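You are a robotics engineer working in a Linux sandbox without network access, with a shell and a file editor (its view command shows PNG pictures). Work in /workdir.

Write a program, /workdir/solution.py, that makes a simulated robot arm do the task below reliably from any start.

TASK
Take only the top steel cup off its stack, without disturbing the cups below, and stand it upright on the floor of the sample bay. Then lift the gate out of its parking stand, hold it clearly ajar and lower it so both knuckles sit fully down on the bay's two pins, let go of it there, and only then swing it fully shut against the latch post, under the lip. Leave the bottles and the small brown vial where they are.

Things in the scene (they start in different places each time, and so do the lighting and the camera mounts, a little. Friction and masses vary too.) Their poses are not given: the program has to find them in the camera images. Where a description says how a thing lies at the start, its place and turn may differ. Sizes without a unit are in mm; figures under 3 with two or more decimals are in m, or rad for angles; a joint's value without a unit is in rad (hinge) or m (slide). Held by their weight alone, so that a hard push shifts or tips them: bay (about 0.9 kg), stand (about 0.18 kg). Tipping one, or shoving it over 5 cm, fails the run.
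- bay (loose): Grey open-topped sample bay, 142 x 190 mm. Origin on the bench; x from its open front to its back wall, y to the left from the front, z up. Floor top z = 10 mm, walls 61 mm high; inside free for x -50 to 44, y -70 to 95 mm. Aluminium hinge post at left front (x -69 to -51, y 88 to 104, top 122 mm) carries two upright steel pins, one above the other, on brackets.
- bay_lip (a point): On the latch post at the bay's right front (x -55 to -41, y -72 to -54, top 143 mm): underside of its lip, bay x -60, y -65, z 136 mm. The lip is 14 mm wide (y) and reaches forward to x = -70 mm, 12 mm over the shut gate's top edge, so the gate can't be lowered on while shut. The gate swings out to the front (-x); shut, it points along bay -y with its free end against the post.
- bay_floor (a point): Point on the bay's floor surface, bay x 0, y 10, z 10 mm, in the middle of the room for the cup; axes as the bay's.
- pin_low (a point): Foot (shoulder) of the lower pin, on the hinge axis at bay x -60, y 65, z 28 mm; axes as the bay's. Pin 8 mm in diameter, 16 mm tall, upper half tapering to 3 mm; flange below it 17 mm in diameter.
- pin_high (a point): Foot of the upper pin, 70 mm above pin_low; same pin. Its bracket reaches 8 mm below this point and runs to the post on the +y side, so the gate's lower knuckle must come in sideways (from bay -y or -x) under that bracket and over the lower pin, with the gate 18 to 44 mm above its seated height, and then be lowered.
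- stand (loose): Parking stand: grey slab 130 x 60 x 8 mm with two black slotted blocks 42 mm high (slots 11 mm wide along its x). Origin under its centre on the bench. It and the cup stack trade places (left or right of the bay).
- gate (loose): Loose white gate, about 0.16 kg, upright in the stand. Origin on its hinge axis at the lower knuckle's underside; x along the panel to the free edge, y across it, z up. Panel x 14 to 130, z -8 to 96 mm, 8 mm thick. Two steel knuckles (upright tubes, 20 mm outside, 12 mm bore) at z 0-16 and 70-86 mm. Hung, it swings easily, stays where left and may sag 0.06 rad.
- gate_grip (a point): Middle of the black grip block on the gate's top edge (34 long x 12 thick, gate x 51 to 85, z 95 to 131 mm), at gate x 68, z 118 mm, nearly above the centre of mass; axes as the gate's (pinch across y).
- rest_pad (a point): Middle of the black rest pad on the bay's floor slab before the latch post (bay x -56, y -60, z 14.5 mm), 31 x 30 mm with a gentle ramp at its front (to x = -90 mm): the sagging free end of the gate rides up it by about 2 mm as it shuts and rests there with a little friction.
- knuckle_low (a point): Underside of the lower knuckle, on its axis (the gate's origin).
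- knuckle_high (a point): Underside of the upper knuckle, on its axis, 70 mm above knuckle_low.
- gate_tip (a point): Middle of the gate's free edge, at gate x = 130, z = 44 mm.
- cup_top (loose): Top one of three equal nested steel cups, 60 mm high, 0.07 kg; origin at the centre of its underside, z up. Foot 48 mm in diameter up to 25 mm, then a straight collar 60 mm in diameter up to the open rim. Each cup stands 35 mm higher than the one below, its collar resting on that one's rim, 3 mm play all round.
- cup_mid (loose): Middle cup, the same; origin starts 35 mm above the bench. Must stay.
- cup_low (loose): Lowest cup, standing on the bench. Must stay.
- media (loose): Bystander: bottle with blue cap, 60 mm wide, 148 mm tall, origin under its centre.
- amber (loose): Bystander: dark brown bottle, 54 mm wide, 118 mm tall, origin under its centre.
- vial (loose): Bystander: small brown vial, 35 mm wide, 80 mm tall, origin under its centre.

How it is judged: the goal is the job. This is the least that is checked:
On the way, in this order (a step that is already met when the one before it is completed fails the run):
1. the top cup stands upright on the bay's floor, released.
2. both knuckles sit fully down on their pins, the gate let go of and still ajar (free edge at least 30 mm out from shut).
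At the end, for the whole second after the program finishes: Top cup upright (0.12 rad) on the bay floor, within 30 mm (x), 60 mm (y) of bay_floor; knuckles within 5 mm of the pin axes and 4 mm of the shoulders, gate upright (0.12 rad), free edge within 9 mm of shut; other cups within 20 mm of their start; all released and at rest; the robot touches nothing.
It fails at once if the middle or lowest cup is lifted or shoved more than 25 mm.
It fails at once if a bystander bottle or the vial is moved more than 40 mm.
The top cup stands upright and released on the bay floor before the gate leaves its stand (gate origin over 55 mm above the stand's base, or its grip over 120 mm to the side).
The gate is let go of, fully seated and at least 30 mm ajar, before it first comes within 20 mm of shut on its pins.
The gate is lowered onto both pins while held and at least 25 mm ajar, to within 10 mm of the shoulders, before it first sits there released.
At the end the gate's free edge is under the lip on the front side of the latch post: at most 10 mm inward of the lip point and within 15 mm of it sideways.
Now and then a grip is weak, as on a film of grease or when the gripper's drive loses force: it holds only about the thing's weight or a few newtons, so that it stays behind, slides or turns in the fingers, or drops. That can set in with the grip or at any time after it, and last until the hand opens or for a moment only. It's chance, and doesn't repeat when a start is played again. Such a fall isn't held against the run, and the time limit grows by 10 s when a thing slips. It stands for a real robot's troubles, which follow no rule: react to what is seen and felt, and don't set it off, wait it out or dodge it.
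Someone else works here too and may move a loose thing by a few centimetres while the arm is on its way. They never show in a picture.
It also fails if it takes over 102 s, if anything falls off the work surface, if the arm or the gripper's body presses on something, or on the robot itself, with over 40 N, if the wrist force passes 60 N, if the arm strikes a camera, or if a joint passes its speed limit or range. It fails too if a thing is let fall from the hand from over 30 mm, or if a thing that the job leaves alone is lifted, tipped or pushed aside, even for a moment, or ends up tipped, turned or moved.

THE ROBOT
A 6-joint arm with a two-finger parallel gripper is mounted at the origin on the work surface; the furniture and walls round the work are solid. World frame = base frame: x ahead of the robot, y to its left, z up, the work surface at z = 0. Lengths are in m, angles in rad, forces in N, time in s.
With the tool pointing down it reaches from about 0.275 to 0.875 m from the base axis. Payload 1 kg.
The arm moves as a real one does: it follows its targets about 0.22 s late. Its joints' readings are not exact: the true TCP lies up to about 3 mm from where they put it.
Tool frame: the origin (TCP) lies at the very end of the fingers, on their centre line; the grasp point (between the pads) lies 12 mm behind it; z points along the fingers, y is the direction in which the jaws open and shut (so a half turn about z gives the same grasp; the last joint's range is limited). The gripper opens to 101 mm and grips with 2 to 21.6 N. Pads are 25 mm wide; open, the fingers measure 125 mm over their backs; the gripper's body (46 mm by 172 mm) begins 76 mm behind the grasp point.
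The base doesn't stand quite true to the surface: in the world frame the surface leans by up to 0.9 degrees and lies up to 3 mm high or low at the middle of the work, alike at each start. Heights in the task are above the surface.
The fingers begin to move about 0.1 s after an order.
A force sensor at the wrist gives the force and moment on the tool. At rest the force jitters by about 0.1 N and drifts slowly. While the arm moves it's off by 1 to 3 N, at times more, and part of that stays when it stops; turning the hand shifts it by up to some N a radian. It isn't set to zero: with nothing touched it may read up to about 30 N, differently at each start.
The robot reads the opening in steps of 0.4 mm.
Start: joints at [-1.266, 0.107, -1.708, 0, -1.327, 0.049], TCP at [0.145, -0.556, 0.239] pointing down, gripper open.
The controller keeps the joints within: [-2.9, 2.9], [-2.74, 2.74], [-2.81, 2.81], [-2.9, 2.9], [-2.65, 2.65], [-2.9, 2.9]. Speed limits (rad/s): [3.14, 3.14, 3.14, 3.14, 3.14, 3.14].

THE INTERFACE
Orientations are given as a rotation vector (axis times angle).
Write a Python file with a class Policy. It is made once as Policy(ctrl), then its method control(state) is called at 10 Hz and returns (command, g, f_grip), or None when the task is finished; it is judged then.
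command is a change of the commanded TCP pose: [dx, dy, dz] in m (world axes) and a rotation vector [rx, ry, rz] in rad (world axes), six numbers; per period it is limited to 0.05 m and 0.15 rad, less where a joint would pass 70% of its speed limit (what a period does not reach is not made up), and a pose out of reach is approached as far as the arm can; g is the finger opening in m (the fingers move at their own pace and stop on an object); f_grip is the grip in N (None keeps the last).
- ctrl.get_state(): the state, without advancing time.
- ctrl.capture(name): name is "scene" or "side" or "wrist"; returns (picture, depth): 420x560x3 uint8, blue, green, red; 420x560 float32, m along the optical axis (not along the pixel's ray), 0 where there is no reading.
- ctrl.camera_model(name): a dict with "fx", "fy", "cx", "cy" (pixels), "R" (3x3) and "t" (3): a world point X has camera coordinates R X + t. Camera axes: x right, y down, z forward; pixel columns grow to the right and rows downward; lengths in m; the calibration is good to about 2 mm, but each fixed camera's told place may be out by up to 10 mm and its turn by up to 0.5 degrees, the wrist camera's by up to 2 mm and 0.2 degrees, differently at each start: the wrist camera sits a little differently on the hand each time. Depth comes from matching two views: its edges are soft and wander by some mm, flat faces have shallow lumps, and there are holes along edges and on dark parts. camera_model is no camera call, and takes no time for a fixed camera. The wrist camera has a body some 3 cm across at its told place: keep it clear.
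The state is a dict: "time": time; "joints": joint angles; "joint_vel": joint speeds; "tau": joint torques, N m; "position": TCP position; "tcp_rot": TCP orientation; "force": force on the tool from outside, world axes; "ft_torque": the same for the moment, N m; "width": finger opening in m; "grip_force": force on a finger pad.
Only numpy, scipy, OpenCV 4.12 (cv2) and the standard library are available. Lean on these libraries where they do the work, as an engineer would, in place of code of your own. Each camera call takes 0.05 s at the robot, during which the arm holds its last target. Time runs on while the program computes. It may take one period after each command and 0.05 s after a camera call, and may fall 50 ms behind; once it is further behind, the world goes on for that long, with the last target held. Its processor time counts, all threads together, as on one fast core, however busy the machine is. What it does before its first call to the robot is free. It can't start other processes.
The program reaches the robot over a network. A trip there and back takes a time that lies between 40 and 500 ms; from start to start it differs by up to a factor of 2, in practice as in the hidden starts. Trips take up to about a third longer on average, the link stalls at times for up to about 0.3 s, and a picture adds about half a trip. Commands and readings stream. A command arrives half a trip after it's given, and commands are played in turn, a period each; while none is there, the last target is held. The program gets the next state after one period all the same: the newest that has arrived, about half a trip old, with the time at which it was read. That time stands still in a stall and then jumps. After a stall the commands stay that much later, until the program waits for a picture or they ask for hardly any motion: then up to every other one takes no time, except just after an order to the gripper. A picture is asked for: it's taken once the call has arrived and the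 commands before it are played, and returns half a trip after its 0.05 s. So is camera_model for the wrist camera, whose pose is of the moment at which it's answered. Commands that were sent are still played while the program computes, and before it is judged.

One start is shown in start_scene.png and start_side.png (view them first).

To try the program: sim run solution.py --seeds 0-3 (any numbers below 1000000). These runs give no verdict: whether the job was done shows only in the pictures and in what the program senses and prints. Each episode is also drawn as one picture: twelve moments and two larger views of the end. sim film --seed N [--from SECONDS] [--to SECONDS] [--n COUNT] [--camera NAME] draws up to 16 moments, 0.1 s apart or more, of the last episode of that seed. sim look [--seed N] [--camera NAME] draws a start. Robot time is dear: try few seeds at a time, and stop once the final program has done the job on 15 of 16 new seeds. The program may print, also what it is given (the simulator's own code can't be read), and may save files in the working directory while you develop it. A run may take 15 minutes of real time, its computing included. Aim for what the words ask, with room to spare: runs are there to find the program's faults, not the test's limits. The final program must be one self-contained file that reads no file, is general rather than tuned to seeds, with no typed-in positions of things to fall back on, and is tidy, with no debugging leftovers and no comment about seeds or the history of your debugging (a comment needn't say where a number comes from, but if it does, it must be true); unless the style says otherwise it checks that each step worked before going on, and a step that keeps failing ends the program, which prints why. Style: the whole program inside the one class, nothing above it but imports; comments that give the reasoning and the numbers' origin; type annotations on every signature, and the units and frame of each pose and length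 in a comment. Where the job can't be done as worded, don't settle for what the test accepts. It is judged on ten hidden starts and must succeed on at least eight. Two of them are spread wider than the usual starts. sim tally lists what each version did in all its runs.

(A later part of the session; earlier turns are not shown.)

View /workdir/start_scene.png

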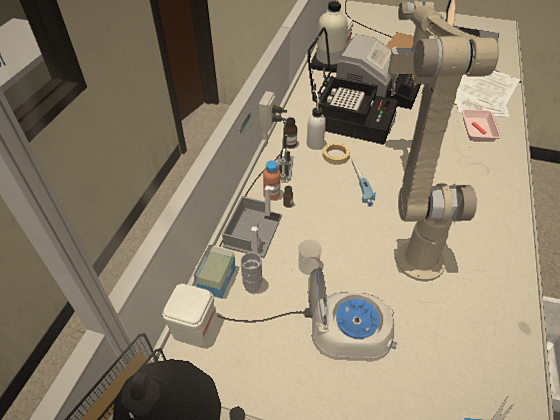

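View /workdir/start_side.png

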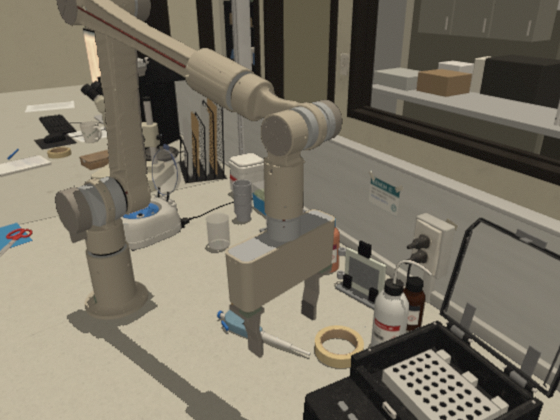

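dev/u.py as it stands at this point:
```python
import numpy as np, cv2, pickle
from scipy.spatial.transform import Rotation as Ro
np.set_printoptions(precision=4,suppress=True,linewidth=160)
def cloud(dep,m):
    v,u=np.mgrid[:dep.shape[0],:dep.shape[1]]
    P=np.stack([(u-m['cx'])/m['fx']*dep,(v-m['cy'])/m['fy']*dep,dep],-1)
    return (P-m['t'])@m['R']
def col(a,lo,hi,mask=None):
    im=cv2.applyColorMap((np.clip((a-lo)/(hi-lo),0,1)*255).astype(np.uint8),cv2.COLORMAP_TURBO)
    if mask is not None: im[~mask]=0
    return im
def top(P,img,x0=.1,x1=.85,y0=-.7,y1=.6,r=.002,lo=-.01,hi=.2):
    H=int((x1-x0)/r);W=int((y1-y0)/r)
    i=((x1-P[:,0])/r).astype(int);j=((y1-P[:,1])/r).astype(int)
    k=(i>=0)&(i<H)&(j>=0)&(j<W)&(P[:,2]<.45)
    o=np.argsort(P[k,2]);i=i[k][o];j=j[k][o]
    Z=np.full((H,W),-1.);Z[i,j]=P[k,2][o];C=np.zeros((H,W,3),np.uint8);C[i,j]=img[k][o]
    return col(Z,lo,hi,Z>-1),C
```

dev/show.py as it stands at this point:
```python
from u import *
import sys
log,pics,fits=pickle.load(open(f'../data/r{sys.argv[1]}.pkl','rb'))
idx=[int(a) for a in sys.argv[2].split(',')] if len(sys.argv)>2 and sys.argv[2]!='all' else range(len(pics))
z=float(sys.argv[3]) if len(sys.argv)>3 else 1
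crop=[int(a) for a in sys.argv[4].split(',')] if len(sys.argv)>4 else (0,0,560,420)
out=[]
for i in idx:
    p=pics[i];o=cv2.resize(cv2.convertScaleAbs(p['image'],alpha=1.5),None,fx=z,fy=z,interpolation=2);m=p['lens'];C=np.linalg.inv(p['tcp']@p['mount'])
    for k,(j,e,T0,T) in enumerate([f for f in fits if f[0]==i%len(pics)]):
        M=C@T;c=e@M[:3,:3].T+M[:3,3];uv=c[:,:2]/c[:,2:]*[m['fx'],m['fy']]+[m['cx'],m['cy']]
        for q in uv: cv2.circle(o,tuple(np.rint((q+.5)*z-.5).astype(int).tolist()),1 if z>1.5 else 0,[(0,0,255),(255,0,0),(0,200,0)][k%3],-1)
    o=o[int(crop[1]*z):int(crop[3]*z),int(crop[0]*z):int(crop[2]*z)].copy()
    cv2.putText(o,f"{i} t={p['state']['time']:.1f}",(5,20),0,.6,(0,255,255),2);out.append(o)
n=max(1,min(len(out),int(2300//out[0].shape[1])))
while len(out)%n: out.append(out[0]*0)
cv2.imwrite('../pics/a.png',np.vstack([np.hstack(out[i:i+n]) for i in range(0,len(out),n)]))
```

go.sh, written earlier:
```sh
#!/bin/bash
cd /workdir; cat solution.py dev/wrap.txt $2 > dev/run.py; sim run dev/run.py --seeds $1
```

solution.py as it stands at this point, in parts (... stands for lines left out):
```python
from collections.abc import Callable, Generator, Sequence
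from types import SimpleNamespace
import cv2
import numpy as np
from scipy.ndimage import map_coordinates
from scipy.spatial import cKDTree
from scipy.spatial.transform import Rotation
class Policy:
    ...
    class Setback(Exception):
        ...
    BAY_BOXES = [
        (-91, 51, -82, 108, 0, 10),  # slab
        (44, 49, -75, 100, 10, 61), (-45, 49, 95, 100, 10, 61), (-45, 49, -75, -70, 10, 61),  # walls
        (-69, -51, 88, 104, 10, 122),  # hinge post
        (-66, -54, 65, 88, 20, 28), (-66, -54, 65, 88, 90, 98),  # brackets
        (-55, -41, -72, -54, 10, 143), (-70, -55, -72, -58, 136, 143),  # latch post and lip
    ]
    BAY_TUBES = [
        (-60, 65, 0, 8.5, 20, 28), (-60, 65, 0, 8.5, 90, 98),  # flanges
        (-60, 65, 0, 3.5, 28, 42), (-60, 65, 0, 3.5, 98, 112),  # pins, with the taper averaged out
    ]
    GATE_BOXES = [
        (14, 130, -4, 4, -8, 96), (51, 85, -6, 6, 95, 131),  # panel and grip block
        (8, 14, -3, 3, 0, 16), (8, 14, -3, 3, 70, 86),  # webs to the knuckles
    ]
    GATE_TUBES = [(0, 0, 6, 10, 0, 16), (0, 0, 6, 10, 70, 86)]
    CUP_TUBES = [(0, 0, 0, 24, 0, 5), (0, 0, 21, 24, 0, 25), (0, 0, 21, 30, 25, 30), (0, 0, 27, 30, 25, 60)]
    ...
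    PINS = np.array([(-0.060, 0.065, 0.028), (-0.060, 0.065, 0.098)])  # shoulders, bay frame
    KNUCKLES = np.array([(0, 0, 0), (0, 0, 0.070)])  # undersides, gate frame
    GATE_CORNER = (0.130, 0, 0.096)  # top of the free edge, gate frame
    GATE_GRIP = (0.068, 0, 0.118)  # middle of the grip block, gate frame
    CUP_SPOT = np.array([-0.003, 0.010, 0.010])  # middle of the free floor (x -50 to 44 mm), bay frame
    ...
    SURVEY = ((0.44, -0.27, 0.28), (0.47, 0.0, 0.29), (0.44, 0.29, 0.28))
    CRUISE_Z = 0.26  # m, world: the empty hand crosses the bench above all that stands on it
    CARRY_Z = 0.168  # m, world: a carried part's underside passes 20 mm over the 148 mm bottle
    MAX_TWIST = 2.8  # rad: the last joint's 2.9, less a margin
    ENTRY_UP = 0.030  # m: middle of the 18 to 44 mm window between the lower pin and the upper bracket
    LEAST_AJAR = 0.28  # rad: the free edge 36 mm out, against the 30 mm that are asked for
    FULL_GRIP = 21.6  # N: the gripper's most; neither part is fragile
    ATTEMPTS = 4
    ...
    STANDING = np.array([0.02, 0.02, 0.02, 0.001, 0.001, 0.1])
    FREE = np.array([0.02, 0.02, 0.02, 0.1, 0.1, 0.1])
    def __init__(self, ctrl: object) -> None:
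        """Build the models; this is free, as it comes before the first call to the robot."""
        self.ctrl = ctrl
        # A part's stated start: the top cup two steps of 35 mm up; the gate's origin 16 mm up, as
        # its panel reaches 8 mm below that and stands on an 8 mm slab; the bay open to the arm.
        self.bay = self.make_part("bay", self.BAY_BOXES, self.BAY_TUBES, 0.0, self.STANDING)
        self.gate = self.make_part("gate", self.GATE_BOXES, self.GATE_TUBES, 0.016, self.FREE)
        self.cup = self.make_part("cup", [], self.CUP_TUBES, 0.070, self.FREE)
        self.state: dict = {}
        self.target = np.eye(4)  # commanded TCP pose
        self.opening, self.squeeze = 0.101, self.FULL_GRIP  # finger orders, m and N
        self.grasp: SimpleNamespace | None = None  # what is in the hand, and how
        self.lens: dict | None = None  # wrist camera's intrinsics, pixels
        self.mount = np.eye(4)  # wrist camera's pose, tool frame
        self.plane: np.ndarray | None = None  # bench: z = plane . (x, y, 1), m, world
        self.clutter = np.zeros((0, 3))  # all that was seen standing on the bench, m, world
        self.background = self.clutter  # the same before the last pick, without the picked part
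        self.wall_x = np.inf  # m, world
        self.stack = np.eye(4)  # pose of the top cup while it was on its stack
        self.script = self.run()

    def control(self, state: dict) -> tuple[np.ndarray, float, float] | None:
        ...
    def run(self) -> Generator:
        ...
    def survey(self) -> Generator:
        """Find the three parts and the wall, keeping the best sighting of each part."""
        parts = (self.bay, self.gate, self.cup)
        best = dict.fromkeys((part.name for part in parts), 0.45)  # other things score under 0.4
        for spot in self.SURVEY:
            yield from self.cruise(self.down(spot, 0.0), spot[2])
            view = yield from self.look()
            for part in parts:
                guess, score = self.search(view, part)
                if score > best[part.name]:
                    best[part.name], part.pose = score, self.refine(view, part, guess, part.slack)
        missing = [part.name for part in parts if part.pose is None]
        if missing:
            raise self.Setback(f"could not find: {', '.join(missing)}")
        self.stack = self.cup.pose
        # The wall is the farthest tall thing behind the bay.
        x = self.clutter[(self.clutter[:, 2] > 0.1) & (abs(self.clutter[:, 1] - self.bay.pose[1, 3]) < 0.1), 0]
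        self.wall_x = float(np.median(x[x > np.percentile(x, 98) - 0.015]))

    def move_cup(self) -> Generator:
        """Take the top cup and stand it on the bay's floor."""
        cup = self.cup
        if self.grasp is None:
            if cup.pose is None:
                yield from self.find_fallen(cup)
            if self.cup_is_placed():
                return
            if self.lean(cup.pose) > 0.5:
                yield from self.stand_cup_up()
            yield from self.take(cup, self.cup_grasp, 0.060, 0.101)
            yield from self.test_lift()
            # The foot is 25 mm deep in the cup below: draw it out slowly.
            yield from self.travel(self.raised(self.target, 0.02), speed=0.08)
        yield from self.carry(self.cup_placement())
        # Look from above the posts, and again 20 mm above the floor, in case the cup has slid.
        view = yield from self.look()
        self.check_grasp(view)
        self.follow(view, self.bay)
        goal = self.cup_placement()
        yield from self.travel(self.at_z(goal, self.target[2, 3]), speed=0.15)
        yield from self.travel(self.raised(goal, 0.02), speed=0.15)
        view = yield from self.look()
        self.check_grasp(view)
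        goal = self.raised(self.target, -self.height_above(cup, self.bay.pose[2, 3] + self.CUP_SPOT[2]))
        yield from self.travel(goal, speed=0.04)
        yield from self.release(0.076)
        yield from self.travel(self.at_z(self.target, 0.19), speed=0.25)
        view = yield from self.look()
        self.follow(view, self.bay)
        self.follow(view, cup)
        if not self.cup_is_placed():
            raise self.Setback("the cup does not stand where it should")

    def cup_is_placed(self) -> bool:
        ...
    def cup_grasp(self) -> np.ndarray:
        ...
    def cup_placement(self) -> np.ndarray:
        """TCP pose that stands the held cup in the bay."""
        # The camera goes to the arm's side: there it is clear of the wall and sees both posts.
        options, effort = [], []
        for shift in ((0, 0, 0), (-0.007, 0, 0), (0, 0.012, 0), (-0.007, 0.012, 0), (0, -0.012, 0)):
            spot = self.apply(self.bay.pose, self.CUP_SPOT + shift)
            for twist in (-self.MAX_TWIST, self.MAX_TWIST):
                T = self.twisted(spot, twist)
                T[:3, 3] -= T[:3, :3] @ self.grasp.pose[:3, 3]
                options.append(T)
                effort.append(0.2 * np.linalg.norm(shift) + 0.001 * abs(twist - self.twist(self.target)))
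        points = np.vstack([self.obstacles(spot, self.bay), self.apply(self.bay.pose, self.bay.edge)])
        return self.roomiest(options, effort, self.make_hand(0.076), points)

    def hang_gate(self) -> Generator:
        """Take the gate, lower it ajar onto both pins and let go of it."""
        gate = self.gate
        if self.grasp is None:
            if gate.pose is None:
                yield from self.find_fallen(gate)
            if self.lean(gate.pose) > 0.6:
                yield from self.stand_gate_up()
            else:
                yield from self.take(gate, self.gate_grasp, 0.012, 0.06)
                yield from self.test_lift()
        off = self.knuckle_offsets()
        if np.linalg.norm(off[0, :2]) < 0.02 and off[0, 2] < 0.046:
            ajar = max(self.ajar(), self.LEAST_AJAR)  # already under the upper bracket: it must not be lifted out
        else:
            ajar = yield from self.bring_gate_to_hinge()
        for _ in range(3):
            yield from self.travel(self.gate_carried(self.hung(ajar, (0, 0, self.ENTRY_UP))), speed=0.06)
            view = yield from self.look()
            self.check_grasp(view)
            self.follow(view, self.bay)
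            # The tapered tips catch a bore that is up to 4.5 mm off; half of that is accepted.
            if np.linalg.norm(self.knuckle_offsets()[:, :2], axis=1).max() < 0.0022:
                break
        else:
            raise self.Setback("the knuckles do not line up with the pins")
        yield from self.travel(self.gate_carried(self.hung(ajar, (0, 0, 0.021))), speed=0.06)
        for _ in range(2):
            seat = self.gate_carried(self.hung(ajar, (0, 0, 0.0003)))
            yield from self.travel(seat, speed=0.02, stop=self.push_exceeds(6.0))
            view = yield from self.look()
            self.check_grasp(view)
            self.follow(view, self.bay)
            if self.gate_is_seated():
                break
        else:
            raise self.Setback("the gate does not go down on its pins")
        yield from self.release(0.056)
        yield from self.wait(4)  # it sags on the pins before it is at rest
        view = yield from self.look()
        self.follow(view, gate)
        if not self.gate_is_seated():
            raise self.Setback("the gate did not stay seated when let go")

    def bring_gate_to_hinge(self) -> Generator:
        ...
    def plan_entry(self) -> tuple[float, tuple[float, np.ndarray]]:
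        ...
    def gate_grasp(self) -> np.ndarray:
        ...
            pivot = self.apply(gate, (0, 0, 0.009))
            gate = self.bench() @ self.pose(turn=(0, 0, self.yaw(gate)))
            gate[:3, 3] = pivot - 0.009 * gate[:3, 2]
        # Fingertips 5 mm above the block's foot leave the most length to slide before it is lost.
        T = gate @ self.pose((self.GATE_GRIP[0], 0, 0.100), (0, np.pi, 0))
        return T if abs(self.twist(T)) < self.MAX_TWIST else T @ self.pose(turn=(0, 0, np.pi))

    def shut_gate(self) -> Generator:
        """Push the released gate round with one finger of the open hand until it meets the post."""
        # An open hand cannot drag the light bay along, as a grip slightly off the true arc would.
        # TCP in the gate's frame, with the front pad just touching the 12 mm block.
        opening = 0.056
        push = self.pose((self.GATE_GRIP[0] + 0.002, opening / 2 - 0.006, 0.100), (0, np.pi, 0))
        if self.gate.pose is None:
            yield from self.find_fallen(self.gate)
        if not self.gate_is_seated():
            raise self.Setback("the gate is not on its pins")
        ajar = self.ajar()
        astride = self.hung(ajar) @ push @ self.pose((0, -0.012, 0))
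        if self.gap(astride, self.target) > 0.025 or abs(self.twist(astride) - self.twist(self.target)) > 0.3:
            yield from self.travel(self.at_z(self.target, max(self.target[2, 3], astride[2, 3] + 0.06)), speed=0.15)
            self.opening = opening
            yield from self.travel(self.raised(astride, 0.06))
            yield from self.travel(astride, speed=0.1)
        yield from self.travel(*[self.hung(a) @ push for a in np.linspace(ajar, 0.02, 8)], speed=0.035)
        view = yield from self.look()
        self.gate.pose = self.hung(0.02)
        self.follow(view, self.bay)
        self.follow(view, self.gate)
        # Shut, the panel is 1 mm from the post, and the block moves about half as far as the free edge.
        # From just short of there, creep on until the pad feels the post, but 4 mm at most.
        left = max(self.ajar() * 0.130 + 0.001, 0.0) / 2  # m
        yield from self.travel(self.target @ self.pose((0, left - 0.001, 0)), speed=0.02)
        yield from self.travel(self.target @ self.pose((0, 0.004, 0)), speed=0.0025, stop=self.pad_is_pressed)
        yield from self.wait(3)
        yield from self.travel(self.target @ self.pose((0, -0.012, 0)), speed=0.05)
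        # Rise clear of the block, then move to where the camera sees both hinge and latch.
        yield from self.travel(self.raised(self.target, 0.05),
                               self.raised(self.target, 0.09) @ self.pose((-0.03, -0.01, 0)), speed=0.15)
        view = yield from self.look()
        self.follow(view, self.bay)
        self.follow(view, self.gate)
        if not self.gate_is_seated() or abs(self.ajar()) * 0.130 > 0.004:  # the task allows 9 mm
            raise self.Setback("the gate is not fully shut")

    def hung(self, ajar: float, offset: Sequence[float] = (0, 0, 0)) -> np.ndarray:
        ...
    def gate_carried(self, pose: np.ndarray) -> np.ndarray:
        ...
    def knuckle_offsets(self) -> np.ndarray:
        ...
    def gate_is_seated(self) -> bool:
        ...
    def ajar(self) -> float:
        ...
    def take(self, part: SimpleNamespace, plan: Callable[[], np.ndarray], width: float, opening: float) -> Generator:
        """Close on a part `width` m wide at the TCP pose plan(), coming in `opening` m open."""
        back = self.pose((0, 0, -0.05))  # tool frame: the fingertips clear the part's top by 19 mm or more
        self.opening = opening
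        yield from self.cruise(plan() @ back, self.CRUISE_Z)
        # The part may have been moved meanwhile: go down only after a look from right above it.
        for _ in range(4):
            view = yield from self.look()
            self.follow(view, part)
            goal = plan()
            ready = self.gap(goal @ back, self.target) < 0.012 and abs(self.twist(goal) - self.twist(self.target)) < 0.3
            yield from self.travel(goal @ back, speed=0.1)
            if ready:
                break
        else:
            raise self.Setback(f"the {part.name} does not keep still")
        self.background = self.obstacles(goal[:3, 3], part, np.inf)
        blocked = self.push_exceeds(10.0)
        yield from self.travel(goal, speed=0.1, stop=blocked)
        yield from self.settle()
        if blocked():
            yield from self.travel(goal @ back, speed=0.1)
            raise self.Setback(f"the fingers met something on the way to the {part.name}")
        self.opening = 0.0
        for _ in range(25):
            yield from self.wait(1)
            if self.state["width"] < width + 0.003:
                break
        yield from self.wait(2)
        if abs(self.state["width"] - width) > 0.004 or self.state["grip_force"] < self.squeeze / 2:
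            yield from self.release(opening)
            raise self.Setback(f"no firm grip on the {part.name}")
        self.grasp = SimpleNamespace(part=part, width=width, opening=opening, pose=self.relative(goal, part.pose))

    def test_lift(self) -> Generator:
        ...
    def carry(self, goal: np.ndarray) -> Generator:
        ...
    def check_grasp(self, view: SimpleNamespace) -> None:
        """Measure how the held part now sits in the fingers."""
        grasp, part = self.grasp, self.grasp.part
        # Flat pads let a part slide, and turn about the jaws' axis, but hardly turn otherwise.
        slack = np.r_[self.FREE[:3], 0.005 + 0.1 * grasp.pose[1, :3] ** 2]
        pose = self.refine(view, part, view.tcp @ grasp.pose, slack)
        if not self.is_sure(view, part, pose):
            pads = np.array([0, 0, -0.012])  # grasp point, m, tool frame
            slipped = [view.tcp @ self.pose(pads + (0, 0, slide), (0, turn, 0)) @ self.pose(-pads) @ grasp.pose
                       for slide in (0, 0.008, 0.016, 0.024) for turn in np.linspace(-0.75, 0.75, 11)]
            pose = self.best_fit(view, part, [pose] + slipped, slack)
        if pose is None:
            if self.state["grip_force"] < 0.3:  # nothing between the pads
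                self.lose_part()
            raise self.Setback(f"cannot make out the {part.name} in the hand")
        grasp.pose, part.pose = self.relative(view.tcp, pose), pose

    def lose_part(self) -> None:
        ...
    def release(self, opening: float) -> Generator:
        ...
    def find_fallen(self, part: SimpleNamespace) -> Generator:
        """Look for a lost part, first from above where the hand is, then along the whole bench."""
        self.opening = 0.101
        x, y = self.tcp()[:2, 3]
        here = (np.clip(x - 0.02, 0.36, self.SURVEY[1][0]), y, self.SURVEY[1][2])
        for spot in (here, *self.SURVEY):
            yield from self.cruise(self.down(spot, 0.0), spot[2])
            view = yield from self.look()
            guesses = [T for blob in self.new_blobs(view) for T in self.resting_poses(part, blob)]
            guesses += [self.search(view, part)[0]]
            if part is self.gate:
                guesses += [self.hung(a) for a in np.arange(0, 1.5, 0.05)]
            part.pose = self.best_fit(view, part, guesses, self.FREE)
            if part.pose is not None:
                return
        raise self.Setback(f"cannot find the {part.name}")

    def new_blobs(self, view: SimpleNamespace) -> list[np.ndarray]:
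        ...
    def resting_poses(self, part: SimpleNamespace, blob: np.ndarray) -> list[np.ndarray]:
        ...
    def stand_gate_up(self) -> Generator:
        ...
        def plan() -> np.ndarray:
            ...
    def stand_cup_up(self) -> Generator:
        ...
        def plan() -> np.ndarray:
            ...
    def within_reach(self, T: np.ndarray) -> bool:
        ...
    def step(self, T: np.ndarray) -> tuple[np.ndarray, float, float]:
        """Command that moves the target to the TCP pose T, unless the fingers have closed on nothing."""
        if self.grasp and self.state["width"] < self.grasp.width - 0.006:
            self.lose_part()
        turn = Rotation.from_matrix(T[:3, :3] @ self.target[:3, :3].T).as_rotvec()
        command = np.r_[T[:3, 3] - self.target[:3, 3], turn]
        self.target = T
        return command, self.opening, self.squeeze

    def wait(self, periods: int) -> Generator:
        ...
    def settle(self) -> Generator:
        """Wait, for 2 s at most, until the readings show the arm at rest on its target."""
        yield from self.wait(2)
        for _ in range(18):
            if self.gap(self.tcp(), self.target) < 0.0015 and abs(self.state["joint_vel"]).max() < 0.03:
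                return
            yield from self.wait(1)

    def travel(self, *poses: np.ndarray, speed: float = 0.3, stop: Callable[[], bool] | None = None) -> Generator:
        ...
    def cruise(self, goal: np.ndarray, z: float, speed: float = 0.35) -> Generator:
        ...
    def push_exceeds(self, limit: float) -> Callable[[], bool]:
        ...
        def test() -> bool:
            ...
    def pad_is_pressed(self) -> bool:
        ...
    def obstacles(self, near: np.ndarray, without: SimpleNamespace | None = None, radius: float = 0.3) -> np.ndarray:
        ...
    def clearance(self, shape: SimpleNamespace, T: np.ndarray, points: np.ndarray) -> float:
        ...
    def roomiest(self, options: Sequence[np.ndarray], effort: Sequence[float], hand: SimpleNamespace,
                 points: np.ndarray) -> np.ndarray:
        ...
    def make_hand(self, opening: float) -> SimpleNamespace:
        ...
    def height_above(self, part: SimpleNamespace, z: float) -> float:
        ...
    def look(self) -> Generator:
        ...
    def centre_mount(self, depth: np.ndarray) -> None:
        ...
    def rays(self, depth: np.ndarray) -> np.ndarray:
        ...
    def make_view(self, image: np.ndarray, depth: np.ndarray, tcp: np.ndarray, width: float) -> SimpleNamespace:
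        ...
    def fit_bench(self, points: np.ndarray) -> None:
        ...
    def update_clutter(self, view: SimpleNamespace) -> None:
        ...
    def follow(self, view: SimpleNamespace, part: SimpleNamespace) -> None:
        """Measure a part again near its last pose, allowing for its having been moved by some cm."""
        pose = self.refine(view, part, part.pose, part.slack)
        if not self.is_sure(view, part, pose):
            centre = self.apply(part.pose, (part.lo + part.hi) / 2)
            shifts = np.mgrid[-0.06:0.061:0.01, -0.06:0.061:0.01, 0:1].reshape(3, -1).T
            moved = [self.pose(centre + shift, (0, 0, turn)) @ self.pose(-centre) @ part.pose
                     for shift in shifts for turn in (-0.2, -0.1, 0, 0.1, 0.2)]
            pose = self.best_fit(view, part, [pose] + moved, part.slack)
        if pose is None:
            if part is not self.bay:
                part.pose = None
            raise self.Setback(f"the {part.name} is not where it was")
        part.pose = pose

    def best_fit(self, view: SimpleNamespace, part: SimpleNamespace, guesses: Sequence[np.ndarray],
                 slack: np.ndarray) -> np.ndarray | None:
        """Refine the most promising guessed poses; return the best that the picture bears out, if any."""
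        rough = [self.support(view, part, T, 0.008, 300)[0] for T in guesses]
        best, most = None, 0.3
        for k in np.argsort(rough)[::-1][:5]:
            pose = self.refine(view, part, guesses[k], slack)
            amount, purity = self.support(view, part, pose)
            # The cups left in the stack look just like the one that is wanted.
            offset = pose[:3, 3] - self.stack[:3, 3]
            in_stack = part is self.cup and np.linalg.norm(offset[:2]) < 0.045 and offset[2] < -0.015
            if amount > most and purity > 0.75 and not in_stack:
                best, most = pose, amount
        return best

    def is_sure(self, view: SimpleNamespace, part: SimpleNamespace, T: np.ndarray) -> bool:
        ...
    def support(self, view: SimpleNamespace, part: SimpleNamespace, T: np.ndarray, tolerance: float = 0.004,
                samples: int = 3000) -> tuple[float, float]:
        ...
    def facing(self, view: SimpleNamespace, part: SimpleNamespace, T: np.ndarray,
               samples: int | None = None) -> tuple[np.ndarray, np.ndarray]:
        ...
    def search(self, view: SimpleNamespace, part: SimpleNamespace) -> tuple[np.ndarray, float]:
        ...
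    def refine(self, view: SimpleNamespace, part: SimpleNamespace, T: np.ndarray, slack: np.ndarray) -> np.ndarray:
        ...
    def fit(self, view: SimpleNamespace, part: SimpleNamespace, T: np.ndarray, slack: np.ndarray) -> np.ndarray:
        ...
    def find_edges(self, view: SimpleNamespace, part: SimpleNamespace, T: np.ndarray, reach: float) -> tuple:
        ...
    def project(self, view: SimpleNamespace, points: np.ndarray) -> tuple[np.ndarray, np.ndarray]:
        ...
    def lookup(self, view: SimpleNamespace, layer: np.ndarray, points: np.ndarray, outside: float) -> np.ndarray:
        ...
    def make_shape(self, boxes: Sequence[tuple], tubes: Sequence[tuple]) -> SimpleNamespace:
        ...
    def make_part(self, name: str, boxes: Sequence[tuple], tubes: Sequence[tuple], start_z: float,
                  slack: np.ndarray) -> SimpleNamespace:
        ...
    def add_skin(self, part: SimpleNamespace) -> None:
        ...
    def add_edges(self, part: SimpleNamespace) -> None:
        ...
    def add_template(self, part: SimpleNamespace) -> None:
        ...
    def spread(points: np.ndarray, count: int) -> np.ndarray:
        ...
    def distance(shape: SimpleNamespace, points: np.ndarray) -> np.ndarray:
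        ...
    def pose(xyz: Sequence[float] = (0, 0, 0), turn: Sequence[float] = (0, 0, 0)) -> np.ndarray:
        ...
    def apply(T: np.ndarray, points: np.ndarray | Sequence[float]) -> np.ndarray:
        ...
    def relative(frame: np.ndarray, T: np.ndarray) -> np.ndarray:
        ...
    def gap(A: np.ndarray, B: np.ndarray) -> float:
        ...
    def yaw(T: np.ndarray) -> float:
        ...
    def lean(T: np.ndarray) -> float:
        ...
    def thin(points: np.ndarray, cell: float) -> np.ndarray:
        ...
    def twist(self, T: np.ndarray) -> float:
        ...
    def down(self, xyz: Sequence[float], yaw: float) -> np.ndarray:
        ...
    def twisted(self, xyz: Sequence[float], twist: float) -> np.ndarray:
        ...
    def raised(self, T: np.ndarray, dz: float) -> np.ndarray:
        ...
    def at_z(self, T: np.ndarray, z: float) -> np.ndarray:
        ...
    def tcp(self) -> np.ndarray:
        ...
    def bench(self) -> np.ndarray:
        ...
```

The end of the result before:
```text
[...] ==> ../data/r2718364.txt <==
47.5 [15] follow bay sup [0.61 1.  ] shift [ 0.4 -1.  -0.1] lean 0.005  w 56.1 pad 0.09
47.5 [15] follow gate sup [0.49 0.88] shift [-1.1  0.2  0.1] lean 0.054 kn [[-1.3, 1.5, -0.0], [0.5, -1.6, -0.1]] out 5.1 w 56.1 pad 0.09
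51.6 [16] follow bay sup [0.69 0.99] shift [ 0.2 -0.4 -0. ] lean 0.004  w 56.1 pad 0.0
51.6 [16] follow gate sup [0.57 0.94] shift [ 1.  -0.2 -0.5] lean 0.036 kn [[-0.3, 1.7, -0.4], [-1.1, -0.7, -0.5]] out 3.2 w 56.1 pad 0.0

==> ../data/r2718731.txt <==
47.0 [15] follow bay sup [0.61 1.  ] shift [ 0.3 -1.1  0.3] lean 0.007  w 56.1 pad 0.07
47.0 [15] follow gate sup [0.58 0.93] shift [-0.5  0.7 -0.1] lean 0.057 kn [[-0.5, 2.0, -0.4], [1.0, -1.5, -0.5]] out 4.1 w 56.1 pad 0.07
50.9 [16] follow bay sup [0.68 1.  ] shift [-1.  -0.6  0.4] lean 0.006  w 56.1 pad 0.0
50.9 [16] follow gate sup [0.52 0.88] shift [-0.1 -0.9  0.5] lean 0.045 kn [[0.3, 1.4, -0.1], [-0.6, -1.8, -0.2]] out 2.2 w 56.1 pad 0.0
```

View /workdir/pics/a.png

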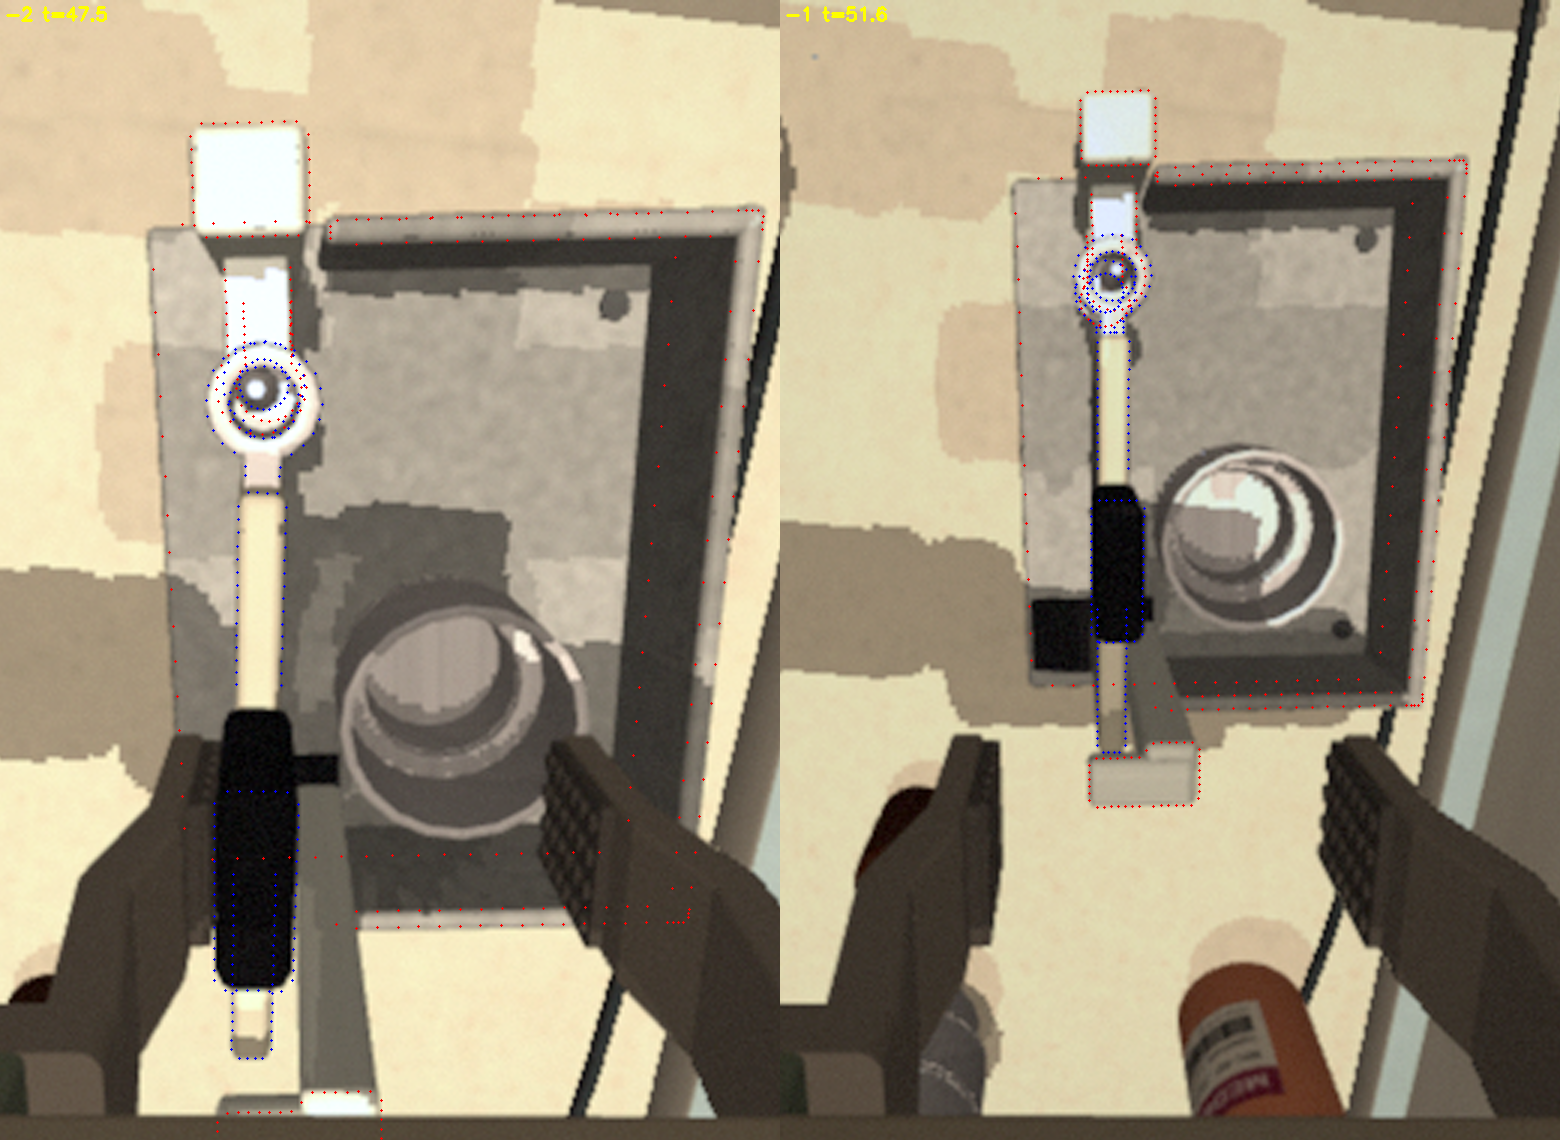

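```bash
cd /workdir; python3 - <<'E'
s=open('solution.py').read()
def rep(a,b,n=1):
    global s
    assert s.count(a)==n,(a,s.count(a)); s=s.replace(a,b)
def between(a,b,new):
    global s
    i=s.index(a);j=s.index(b,i);s=s[:i]+new+s[j:]
between('        # Look from above the posts, and again','        yield from self.release(0.076)','''        # The bay may be moved, and the cup may slide, at any time: look from above the posts, from
        # 15 mm above the 51 mm that the walls rise over the floor, and from just above the floor.
        for above, speed in ((0.066, 0.15), (0.015, 0.1), (0.0, 0.04)):
            view = yield from self.look()
            self.check_grasp(view)
            self.follow(view, self.bay)
            goal = self.cup_placement()
            if self.gap(self.at_z(goal, self.target[2, 3]), self.target) > 0.003:
                yield from self.travel(self.at_z(goal, self.target[2, 3]), speed=0.1)
            yield from self.travel(self.raised(goal, above), speed=speed)
''')
between('        # The camera goes to the arm','    def hang_gate','''        # The camera goes to the arm's side: there it is clear of the wall and sees both posts.
        # Once the hand is that way round it stays so, as there is no room to turn it in the bay.
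        twists = (-self.MAX_TWIST, self.MAX_TWIST)
        if self.gap(self.at_z(self.target, 0), self.bay.pose) < 0.08 and abs(self.twist(self.target)) > 2.5:
            twists = (np.sign(self.twist(self.target)) * self.MAX_TWIST,)
        options, effort = [], []
        for shift in ((0, 0, 0), (-0.007, 0, 0), (0, 0.012, 0), (-0.007, 0.012, 0), (0, -0.012, 0)):
            spot = self.apply(self.bay.pose, self.CUP_SPOT + shift)
            for twist in twists:
                T = self.twisted(spot, twist)
                # Centre the cup's middle on the spot, with its lowest point on the floor, however it hangs.
                skin = self.apply(T @ self.grasp.pose, self.cup.skin)
                T[:3, 3] += spot - (*self.apply(T @ self.grasp.pose, (0, 0, 0.03))[:2], skin[:, 2].min())
                options.append(T)
                effort.append(0.3 * np.linalg.norm(shift) + 0.001 * abs(twist - self.twist(self.target)))
        points = np.vstack([self.obstacles(spot, self.bay), self.apply(self.bay.pose, self.bay.edge)])
        return self.roomiest(options, effort, self.make_hand(0.076), points)

''')
between('    def shut_gate','        view = yield from self.look()\n        self.gate.pose = self.hung(0.02)','''    def shut_gate(self) -> Generator:
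        """Push the released gate round with one finger of the open hand until it meets the post."""
        # An open hand cannot drag the light bay along, as a grip slightly off the true arc would.
        # It leans outwards so that its front fingertip meets the panel below the block: a push above
        # the upper knuckle would rock the gate on its pins and leave the lower corner out.
        opening = 0.056
        astride = self.pose((0.070, 0, 0.100), (0, np.pi, 0))  # TCP poses, gate frame
        push = self.pose((0.070, -0.004, 0.072), (0.2, 0, 0)) @ self.pose((0, opening / 2, 0), (0, np.pi, 0))
        off = self.pose((0, -0.012, 0))  # tool frame: the finger drawn back from the panel
        if self.gate.pose is None:
            yield from self.find_fallen(self.gate)
        if not self.gate_is_seated():
            raise self.Setback("the gate is not on its pins")
        ajar = self.ajar()
        start = self.hung(ajar) @ astride
        if self.gap(start, self.target) > 0.015 or abs(self.twist(start) - self.twist(self.target)) > 0.3:
            yield from self.travel(self.at_z(self.target, max(self.target[2, 3], start[2, 3] + 0.06)), speed=0.15)
            self.opening = opening
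            yield from self.travel(self.raised(start, 0.06))
            yield from self.travel(start, speed=0.1)
        yield from self.travel(self.hung(ajar) @ push @ off, speed=0.06)
        yield from self.travel(*[self.hung(a) @ push for a in np.linspace(max(ajar, 0.02), 0.02, 8)], speed=0.035)
''')
between('''        yield from self.travel(self.target @ self.pose((0, -0.012, 0)), speed=0.05)''','''        view = yield from self.look()
        self.follow(view, self.bay)
        self.follow(view, self.gate)
        if not''','''        yield from self.travel(self.target @ off, speed=0.05)
        # Rise clear of the block, then move to where the camera sees both hinge and latch.
        yield from self.travel(self.raised(self.target, 0.08), self.hung(0, (0, -0.03, 0.095)) @ astride, speed=0.15)
''')
rep("but 4 mm at most","but 5 mm at most");rep("self.pose((0, 0.004, 0)), speed=0.0025","self.pose((0, 0.005, 0)), speed=0.0025")
between('        back = self.pose((0, 0, -0.05))','        self.opening = 0.0\n','''        back = self.pose((0, 0, -0.05))  # tool frame: the fingertips clear the part's top by 19 mm or more
        self.opening = opening
        yield from self.cruise(plan() @ back, self.CRUISE_Z)
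        # The part may be moved at any time. Go down only after a look from right above it, and close
        # only after a look with the fingers round it.
        for _ in range(5):
            view = yield from self.look()
            self.follow(view, part)
            goal = plan()
            off = self.relative(goal, self.target)
            askew = max(np.linalg.norm(off[:2, 3]), 0.04 * np.linalg.norm(Rotation.from_matrix(off[:3, :3]).as_rotvec()))
            if askew < 0.004 and off[2, 3] > -0.003:
                yield from self.travel(goal, speed=0.05)
                break
            if askew > 0.012:
                yield from self.travel(self.target @ self.pose((0, 0, -0.05 - off[2, 3])), goal @ back, speed=0.15)
                continue
            blocked = self.push_exceeds(10.0)
            yield from self.travel(goal @ self.pose((0, 0, off[2, 3])), goal, speed=0.1, stop=blocked)
            yield from self.settle()
            if blocked():
                yield from self.travel(goal @ back, speed=0.1)
                raise self.Setback(f"the fingers met something on the way to the {part.name}")
        else:
            raise self.Setback(f"the {part.name} does not keep still")
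        self.background = self.obstacles(goal[:3, 3], part, np.inf)
''')
rep('''            pose = self.best_fit(view, part, [pose] + slipped, slack)''','''            pose = self.best_fit(view, part, [pose] + slipped, slack, 0.15)''')
rep('''self.best_fit(view, part, [pose] + moved, part.slack)''','''self.best_fit(view, part, [pose] + moved, part.slack, 0.15)''')
rep('''self.best_fit(view, part, guesses, self.FREE)''','''self.best_fit(view, part, guesses, self.FREE, 0.4)''')
rep('''                 slack: np.ndarray) -> np.ndarray | None:
        """Refine the most promising guessed poses; return the best that the picture bears out, if any."""''','''                 slack: np.ndarray, least: float) -> np.ndarray | None:
        """Refine the most promising guessed poses; return the best with a support of `least`, if any."""''')
rep("best, most = None, 0.3","best, most = None, least")
rep('''        yield from self.wait(2)
        for _ in range(18):''','''        yield from self.wait(max(2 - self.idle, 0))
        for _ in range(18):''')
rep('''        self.target = T
        return command''','''        self.idle = self.idle + 1 if T is self.target else 0
        self.target = T
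        return command''')
rep('''        self.opening, self.squeeze = 0.101, self.FULL_GRIP  #''','''        self.idle = 0  # periods for which the target has not changed
        self.opening, self.squeeze = 0.101, self.FULL_GRIP  #''')
open('solution.py','w').write(s)
w=open('dev/wrap.txt').read()
w=w.replace("guesses, slack):","guesses, slack, least):").replace("guesses,slack);","guesses,slack,least);")
open('dev/wrap.txt','w').write(w)
E
dev/go.sh 8,9,12,13
```

```text
seed 8: ran (55.94 s, 3.17 s of it while the program computed)
  peaks (forces smoothed over 0.04 s; joint_speed as a share of its limit): {'wrist_N': 2.59, 'joint_speed': 0.51}; upsets: ['bay was moved 16 mm at 19.6 s']
  printed:
    Done: the cup is in the bay and the gate is hung and shut.
    end: cup [-1.2 -1.4  9. ] knuckles [[0.4, 1.8, -0.3], [-0.7, -0.8, -0.3]] out 2.2 bay [0.553 0.017] 0.13
    log 2740411
seed 9: ran (54.61 s, 2.28 s of it while the program computed)
  peaks (forces smoothed over 0.04 s; joint_speed as a share of its limit): {'wrist_N': 2.86, 'joint_speed': 0.51}; upsets: ['bay was moved 22 mm at 19.7 s']
  printed:
    Done: the cup is in the bay and the gate is hung and shut.
    end: cup [-2.5  9.   9.1] knuckles [[0.4, 1.0, -0.6], [-0.9, -1.4, -0.7]] out 2.4 bay [0.523 0.022] -0.13
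    log 2740421
seed 12: ran (54.53 s, 1.97 s of it while the program computed)
  peaks (forces smoothed over 0.04 s; joint_speed as a share of its limit): {'wrist_N': 3.24, 'joint_speed': 0.45}
  printed:
    Done: the cup is in the bay and the gate is hung and shut.
    end: cup [-1.8  8.1  9.5] knuckles [[0.7, 1.5, -0.2], [-0.7, -1.2, -0.3]] out 2.9 bay [0.558 0.049] -0.11
    log 2740149
seed 13: ran (57.23 s, 1.95 s of it while the program computed)
  peaks (forces smoothed over 0.04 s; joint_speed as a share of its limit): {'wrist_N': 3.45, 'joint_speed': 0.44}; upsets: ['bay was moved 32 mm at 17.2 s']
  printed:
    Done: the cup is in the bay and the gate is hung and shut.
    end: cup [-3.6  8.3  9.1] knuckles [[1.1, 0.8, -1.0], [-0.4, -1.5, -1.0]] out 2.3 bay [0.521 0.004] -0.02
    log 2740153
seed 8 drawn, picture: /workdir/pics/film_23_8.png
seed 9 drawn, picture: /workdir/pics/film_23_9.png
seed 12 drawn, picture: /workdir/pics/film_23_12.png
seed 13 drawn, picture: /workdir/pics/film_23_13.png
4 run
```

```bash
cd /workdir/dev; python3 - <<'E'
from u import *
for n in (2740149,2740421):
    log,pics,fits=pickle.load(open(f'../data/r{n}.pkl','rb'));t0=pics[-2]['state']['time'];p0=pics[-2]['tcp']
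    print(' '.join(f"{(st['position']-p0[:3,3])@p0[:3,1]*1e3:.1f}:{st['grip_force']:.2f}" for st,T,o in log if t0-2<st['time']<t0+3.5))
E
tail -n 4 ../data/r2740149.txt ../data/r2740421.txt; python3 show.py 2740149 -2,-1 3 130,0,440,380; cd ..; sim film --seed 12 --from 46 --to 54 --n 6 --camera side
```

View /workdir/pics/a.png

```text
-43.3:0.00 -42.8:0.00 -38.4:0.00 -35.1:0.00 -32.0:0.00 -29.4:0.00 -26.0:0.00 -23.0:0.02 -19.2:0.03 -16.0:0.03 -12.8:0.03 -9.9:0.03 -7.9:0.41 -4.2:0.10 -2.0:0.16 -1.0:0.13 -0.7:0.13 -0.4:0.10 0.1:0.09 0.2:0.10 0.5:0.10 0.5:0.10 1.3:0.10 1.5:0.11 1.6:0.12 1.9:0.12 2.2:0.12 2.3:0.25 2.3:0.35 2.3:0.53 2.4:0.69 2.4:0.76 2.4:1.10 2.5:1.28 2.5:1.46 2.6:1.63 2.5:0.97 1.9:0.00 0.0:0.00 -5.0:0.00 -6.4:0.00 -7.0:0.00 -6.1:0.00 -1.8:0.00 0.8:0.00 2.6:0.00 4.2:0.00 4.8:0.00 5.4:0.00 5.1:0.00 4.7:0.00
-45.7:0.00 -43.9:0.00 -41.2:0.00 -37.6:0.00 -34.6:0.00 -31.1:0.00 -27.8:0.00 -24.9:0.00 -21.6:0.02 -18.1:0.03 -15.4:0.02 -11.6:0.02 -8.5:0.22 -5.7:0.38 -2.8:0.11 -1.7:0.17 -0.8:0.11 -0.6:0.11 -0.3:0.10 0.2:0.10 0.2:0.11 0.6:0.10 1.2:0.09 1.6:0.10 1.8:0.10 2.1:0.11 2.3:0.11 2.5:0.12 2.8:0.12 2.8:0.20 2.8:0.34 2.9:0.50 2.9:0.66 2.9:0.81 3.0:1.01 3.0:1.20 3.1:1.35 3.2:1.25 3.2:0.21 1.7:0.00 -2.5:0.00 -5.6:0.00 -6.1:0.00 -6.8:0.00 -3.7:0.00 -0.5:0.00 1.9:0.00 4.1:0.00 5.2:0.00 5.6:0.00 5.8:0.00 5.4:0.00
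==> ../data/r2740149.txt <==
49.0 [18] follow bay sup [0.46 1.  ] shift [-0.6 -1.1  0.5] lean 0.01  w 56.1 pad 0.1
49.0 [18] follow gate sup [0.62 0.95] shift [0.5 1.  0.2] lean 0.048 kn [[0.9, 2.1, -0.0], [1.2, -1.5, -0.1]] out 3.6 w 56.1 pad 0.1
53.0 [19] follow bay sup [0.67 1.  ] shift [-1.1 -0.3 -0.6] lean 0.009  w 56.1 pad 0.0
53.0 [19] follow gate sup [0.6  0.94] shift [-1.5 -1.  -0.6] lean 0.038 kn [[0.7, 1.5, -0.2], [-0.7, -1.2, -0.3]] out 2.9 w 56.1 pad 0.0

==> ../data/r2740421.txt <==
49.0 [18] follow bay sup [0.46 1.  ] shift [-0.5 -1.3  0.1] lean 0.006  w 56.1 pad 0.09
49.0 [18] follow gate sup [0.64 0.95] shift [0.6 0.7 0. ] lean 0.05 kn [[0.9, 2.1, 0.0], [1.4, -1.5, -0.1]] out 4.0 w 56.1 pad 0.09
53.1 [19] follow bay sup [0.67 1.  ] shift [-0.8 -0.1 -0. ] lean 0.006  w 56.1 pad 0.0
53.1 [19] follow gate sup [0.62 0.96] shift [-1.1 -1.  -0.4] lean 0.038 kn [[0.4, 1.0, -0.6], [-0.9, -1.4, -0.7]] out 2.4 w 56.1 pad 0.0
picture: /workdir/pics/part_0_12.png
```

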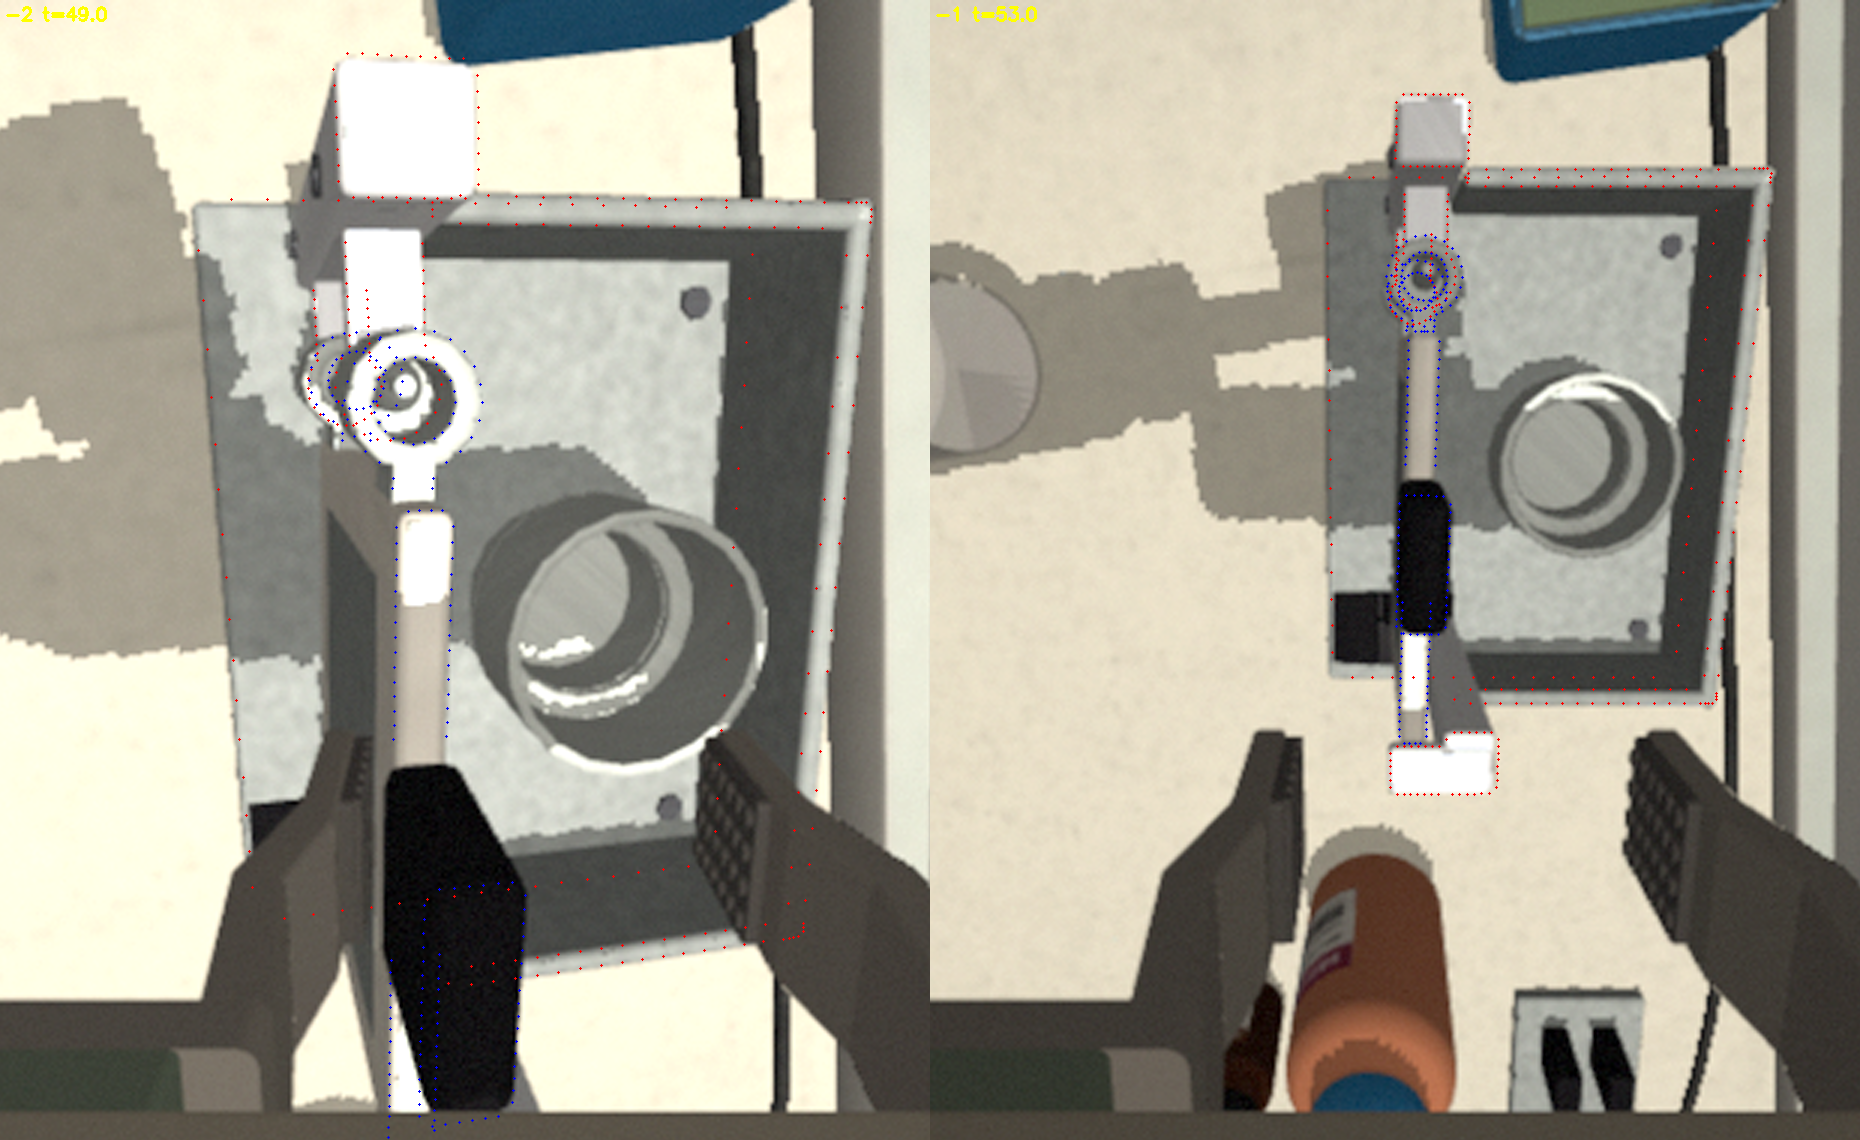

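```bash
cd /workdir; python3 - <<'E'
s=open('solution.py').read()
a='''        if not self.gate_is_seated() or abs(self.ajar()) * 0.130 > 0.004:  # the task allows 9 mm'''
assert a in s
s=s.replace(a,'''        # Left alone, the gate's top leans back by up to 3 mm in the knuckles' play; the task allows 9.
        if not self.gate_is_seated() or abs(self.ajar()) * 0.130 > 0.005:''')
open('solution.py','w').write(s)
E
cat > dev/inj.sh <<'E'
#!/bin/bash
# seeds part delay(periods after first grip) length
cat > /workdir/dev/inj.txt <<X

_B2 = Policy
class Policy(_B2):
    _n=0
    def step(self,T):
        c,g,f=super().step(T)
        if (self.grasp and self.grasp.part.name=='$2') or 0<self._n:
            self._n+=1
            if self._n==$3: print(round(self.state['time'],1),'INJECT at',self.state['position'].round(3)); self._w=self.state['width']
            if $3<=self._n<$3+$4 and g==0: g=self._w+${5:-.003}
        return c,g,f
X
/workdir/dev/go.sh $1 /workdir/dev/inj.txt
E
chmod +x dev/inj.sh; dev/inj.sh 14,15 cup 32 4; dev/inj.sh 16,17 gate 42 4
```

```text
seed 14: ran (22.86 s, 1.1 s of it while the program computed)
  peaks (forces smoothed over 0.04 s; joint_speed as a share of its limit): {'wrist_N': 1.42, 'joint_speed': 0.37}
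  printed:
    16.8 INJECT at [0.454 0.244 0.205]
    17.6 s, move_cup: the cup slipped out of the hand
    21.1 s, move_cup: there is no room for the hand
    21.1 s, move_cup: there is no room for the hand
    21.1 s, move_cup: there is no room for the hand
    Giving up: move_cup failed 4 times, for the reasons above.
    end: cup [-51.2 179.6  23.2] knuckles [[32.3, -288.0, -13.7], [32.9, -287.3, -13.7]] out -29.8 bay [0.507 0.014] -0.14
    log 2747148
seed 15: ran (37.68 s, 2.51 s of it while the program computed)
  peaks (forces smoothed over 0.04 s; joint_speed as a share of its limit): {'wrist_N': 1.38, 'joint_speed': 0.36}
  printed:
    14.1 s, move_cup: no firm grip on the cup
    18.6 s, move_cup: no firm grip on the cup
    25.7 INJECT at [0.47  0.26  0.205]
    26.7 s, move_cup: the cup slipped out of the hand
    35.6 s, move_cup: the cup is not where it was
    Giving up: move_cup failed 4 times, for the reasons above.
    log 2749099
seed 14 drawn, picture: /workdir/pics/film_25_14.png
seed 15 drawn, picture: /workdir/pics/film_25_15.png
2 run
seed 16: ran (42.84 s, 2.05 s of it while the program computed)
  peaks (forces smoothed over 0.04 s; joint_speed as a share of its limit): {'wrist_N': 2.3, 'joint_speed': 0.45}; upsets: ['bay was moved 20 mm at 16.7 s']
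  printed:
    37.7 INJECT at [ 0.453 -0.033  0.277]
    38.7 s, hang_gate: the gate slipped out of the hand
    41.0 s, hang_gate: there is no room for the hand
    41.0 s, hang_gate: there is no room for the hand
    41.0 s, hang_gate: there is no room for the hand
    Giving up: hang_gate failed 4 times, for the reasons above.
    end: cup [-10.6  10.5   8.9] knuckles [[-60.4, -38.8, -17.8], [-121.3, -4.3, -88.2]] out 143.6 bay [0.581 0.014] -0.04
    log 2753961
seed 17: ran (44.93 s, 1.82 s of it while the program computed)
  peaks (forces smoothed over 0.04 s; joint_speed as a share of its limit): {'wrist_N': 2.03, 'joint_speed': 0.51}
  printed:
    40.1 INJECT at [0.443 0.014 0.277]
    40.9 s, hang_gate: the gate slipped out of the hand
    43.1 s, hang_gate: there is no room for the hand
    43.1 s, hang_gate: there is no room for the hand
    43.1 s, hang_gate: there is no room for the hand
    Giving up: hang_gate failed 4 times, for the reasons above.
    end: cup [-3.6  9.6  9.1] knuckles [[-65.0, -55.5, -18.3], [-126.8, -22.7, -88.4]] out 134.5 bay [ 0.563 -0.027] -0.18
    log 2754071
seed 16 drawn, picture: /workdir/pics/film_27_16.png
seed 17 drawn, picture: /workdir/pics/film_27_17.png
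2 run
```

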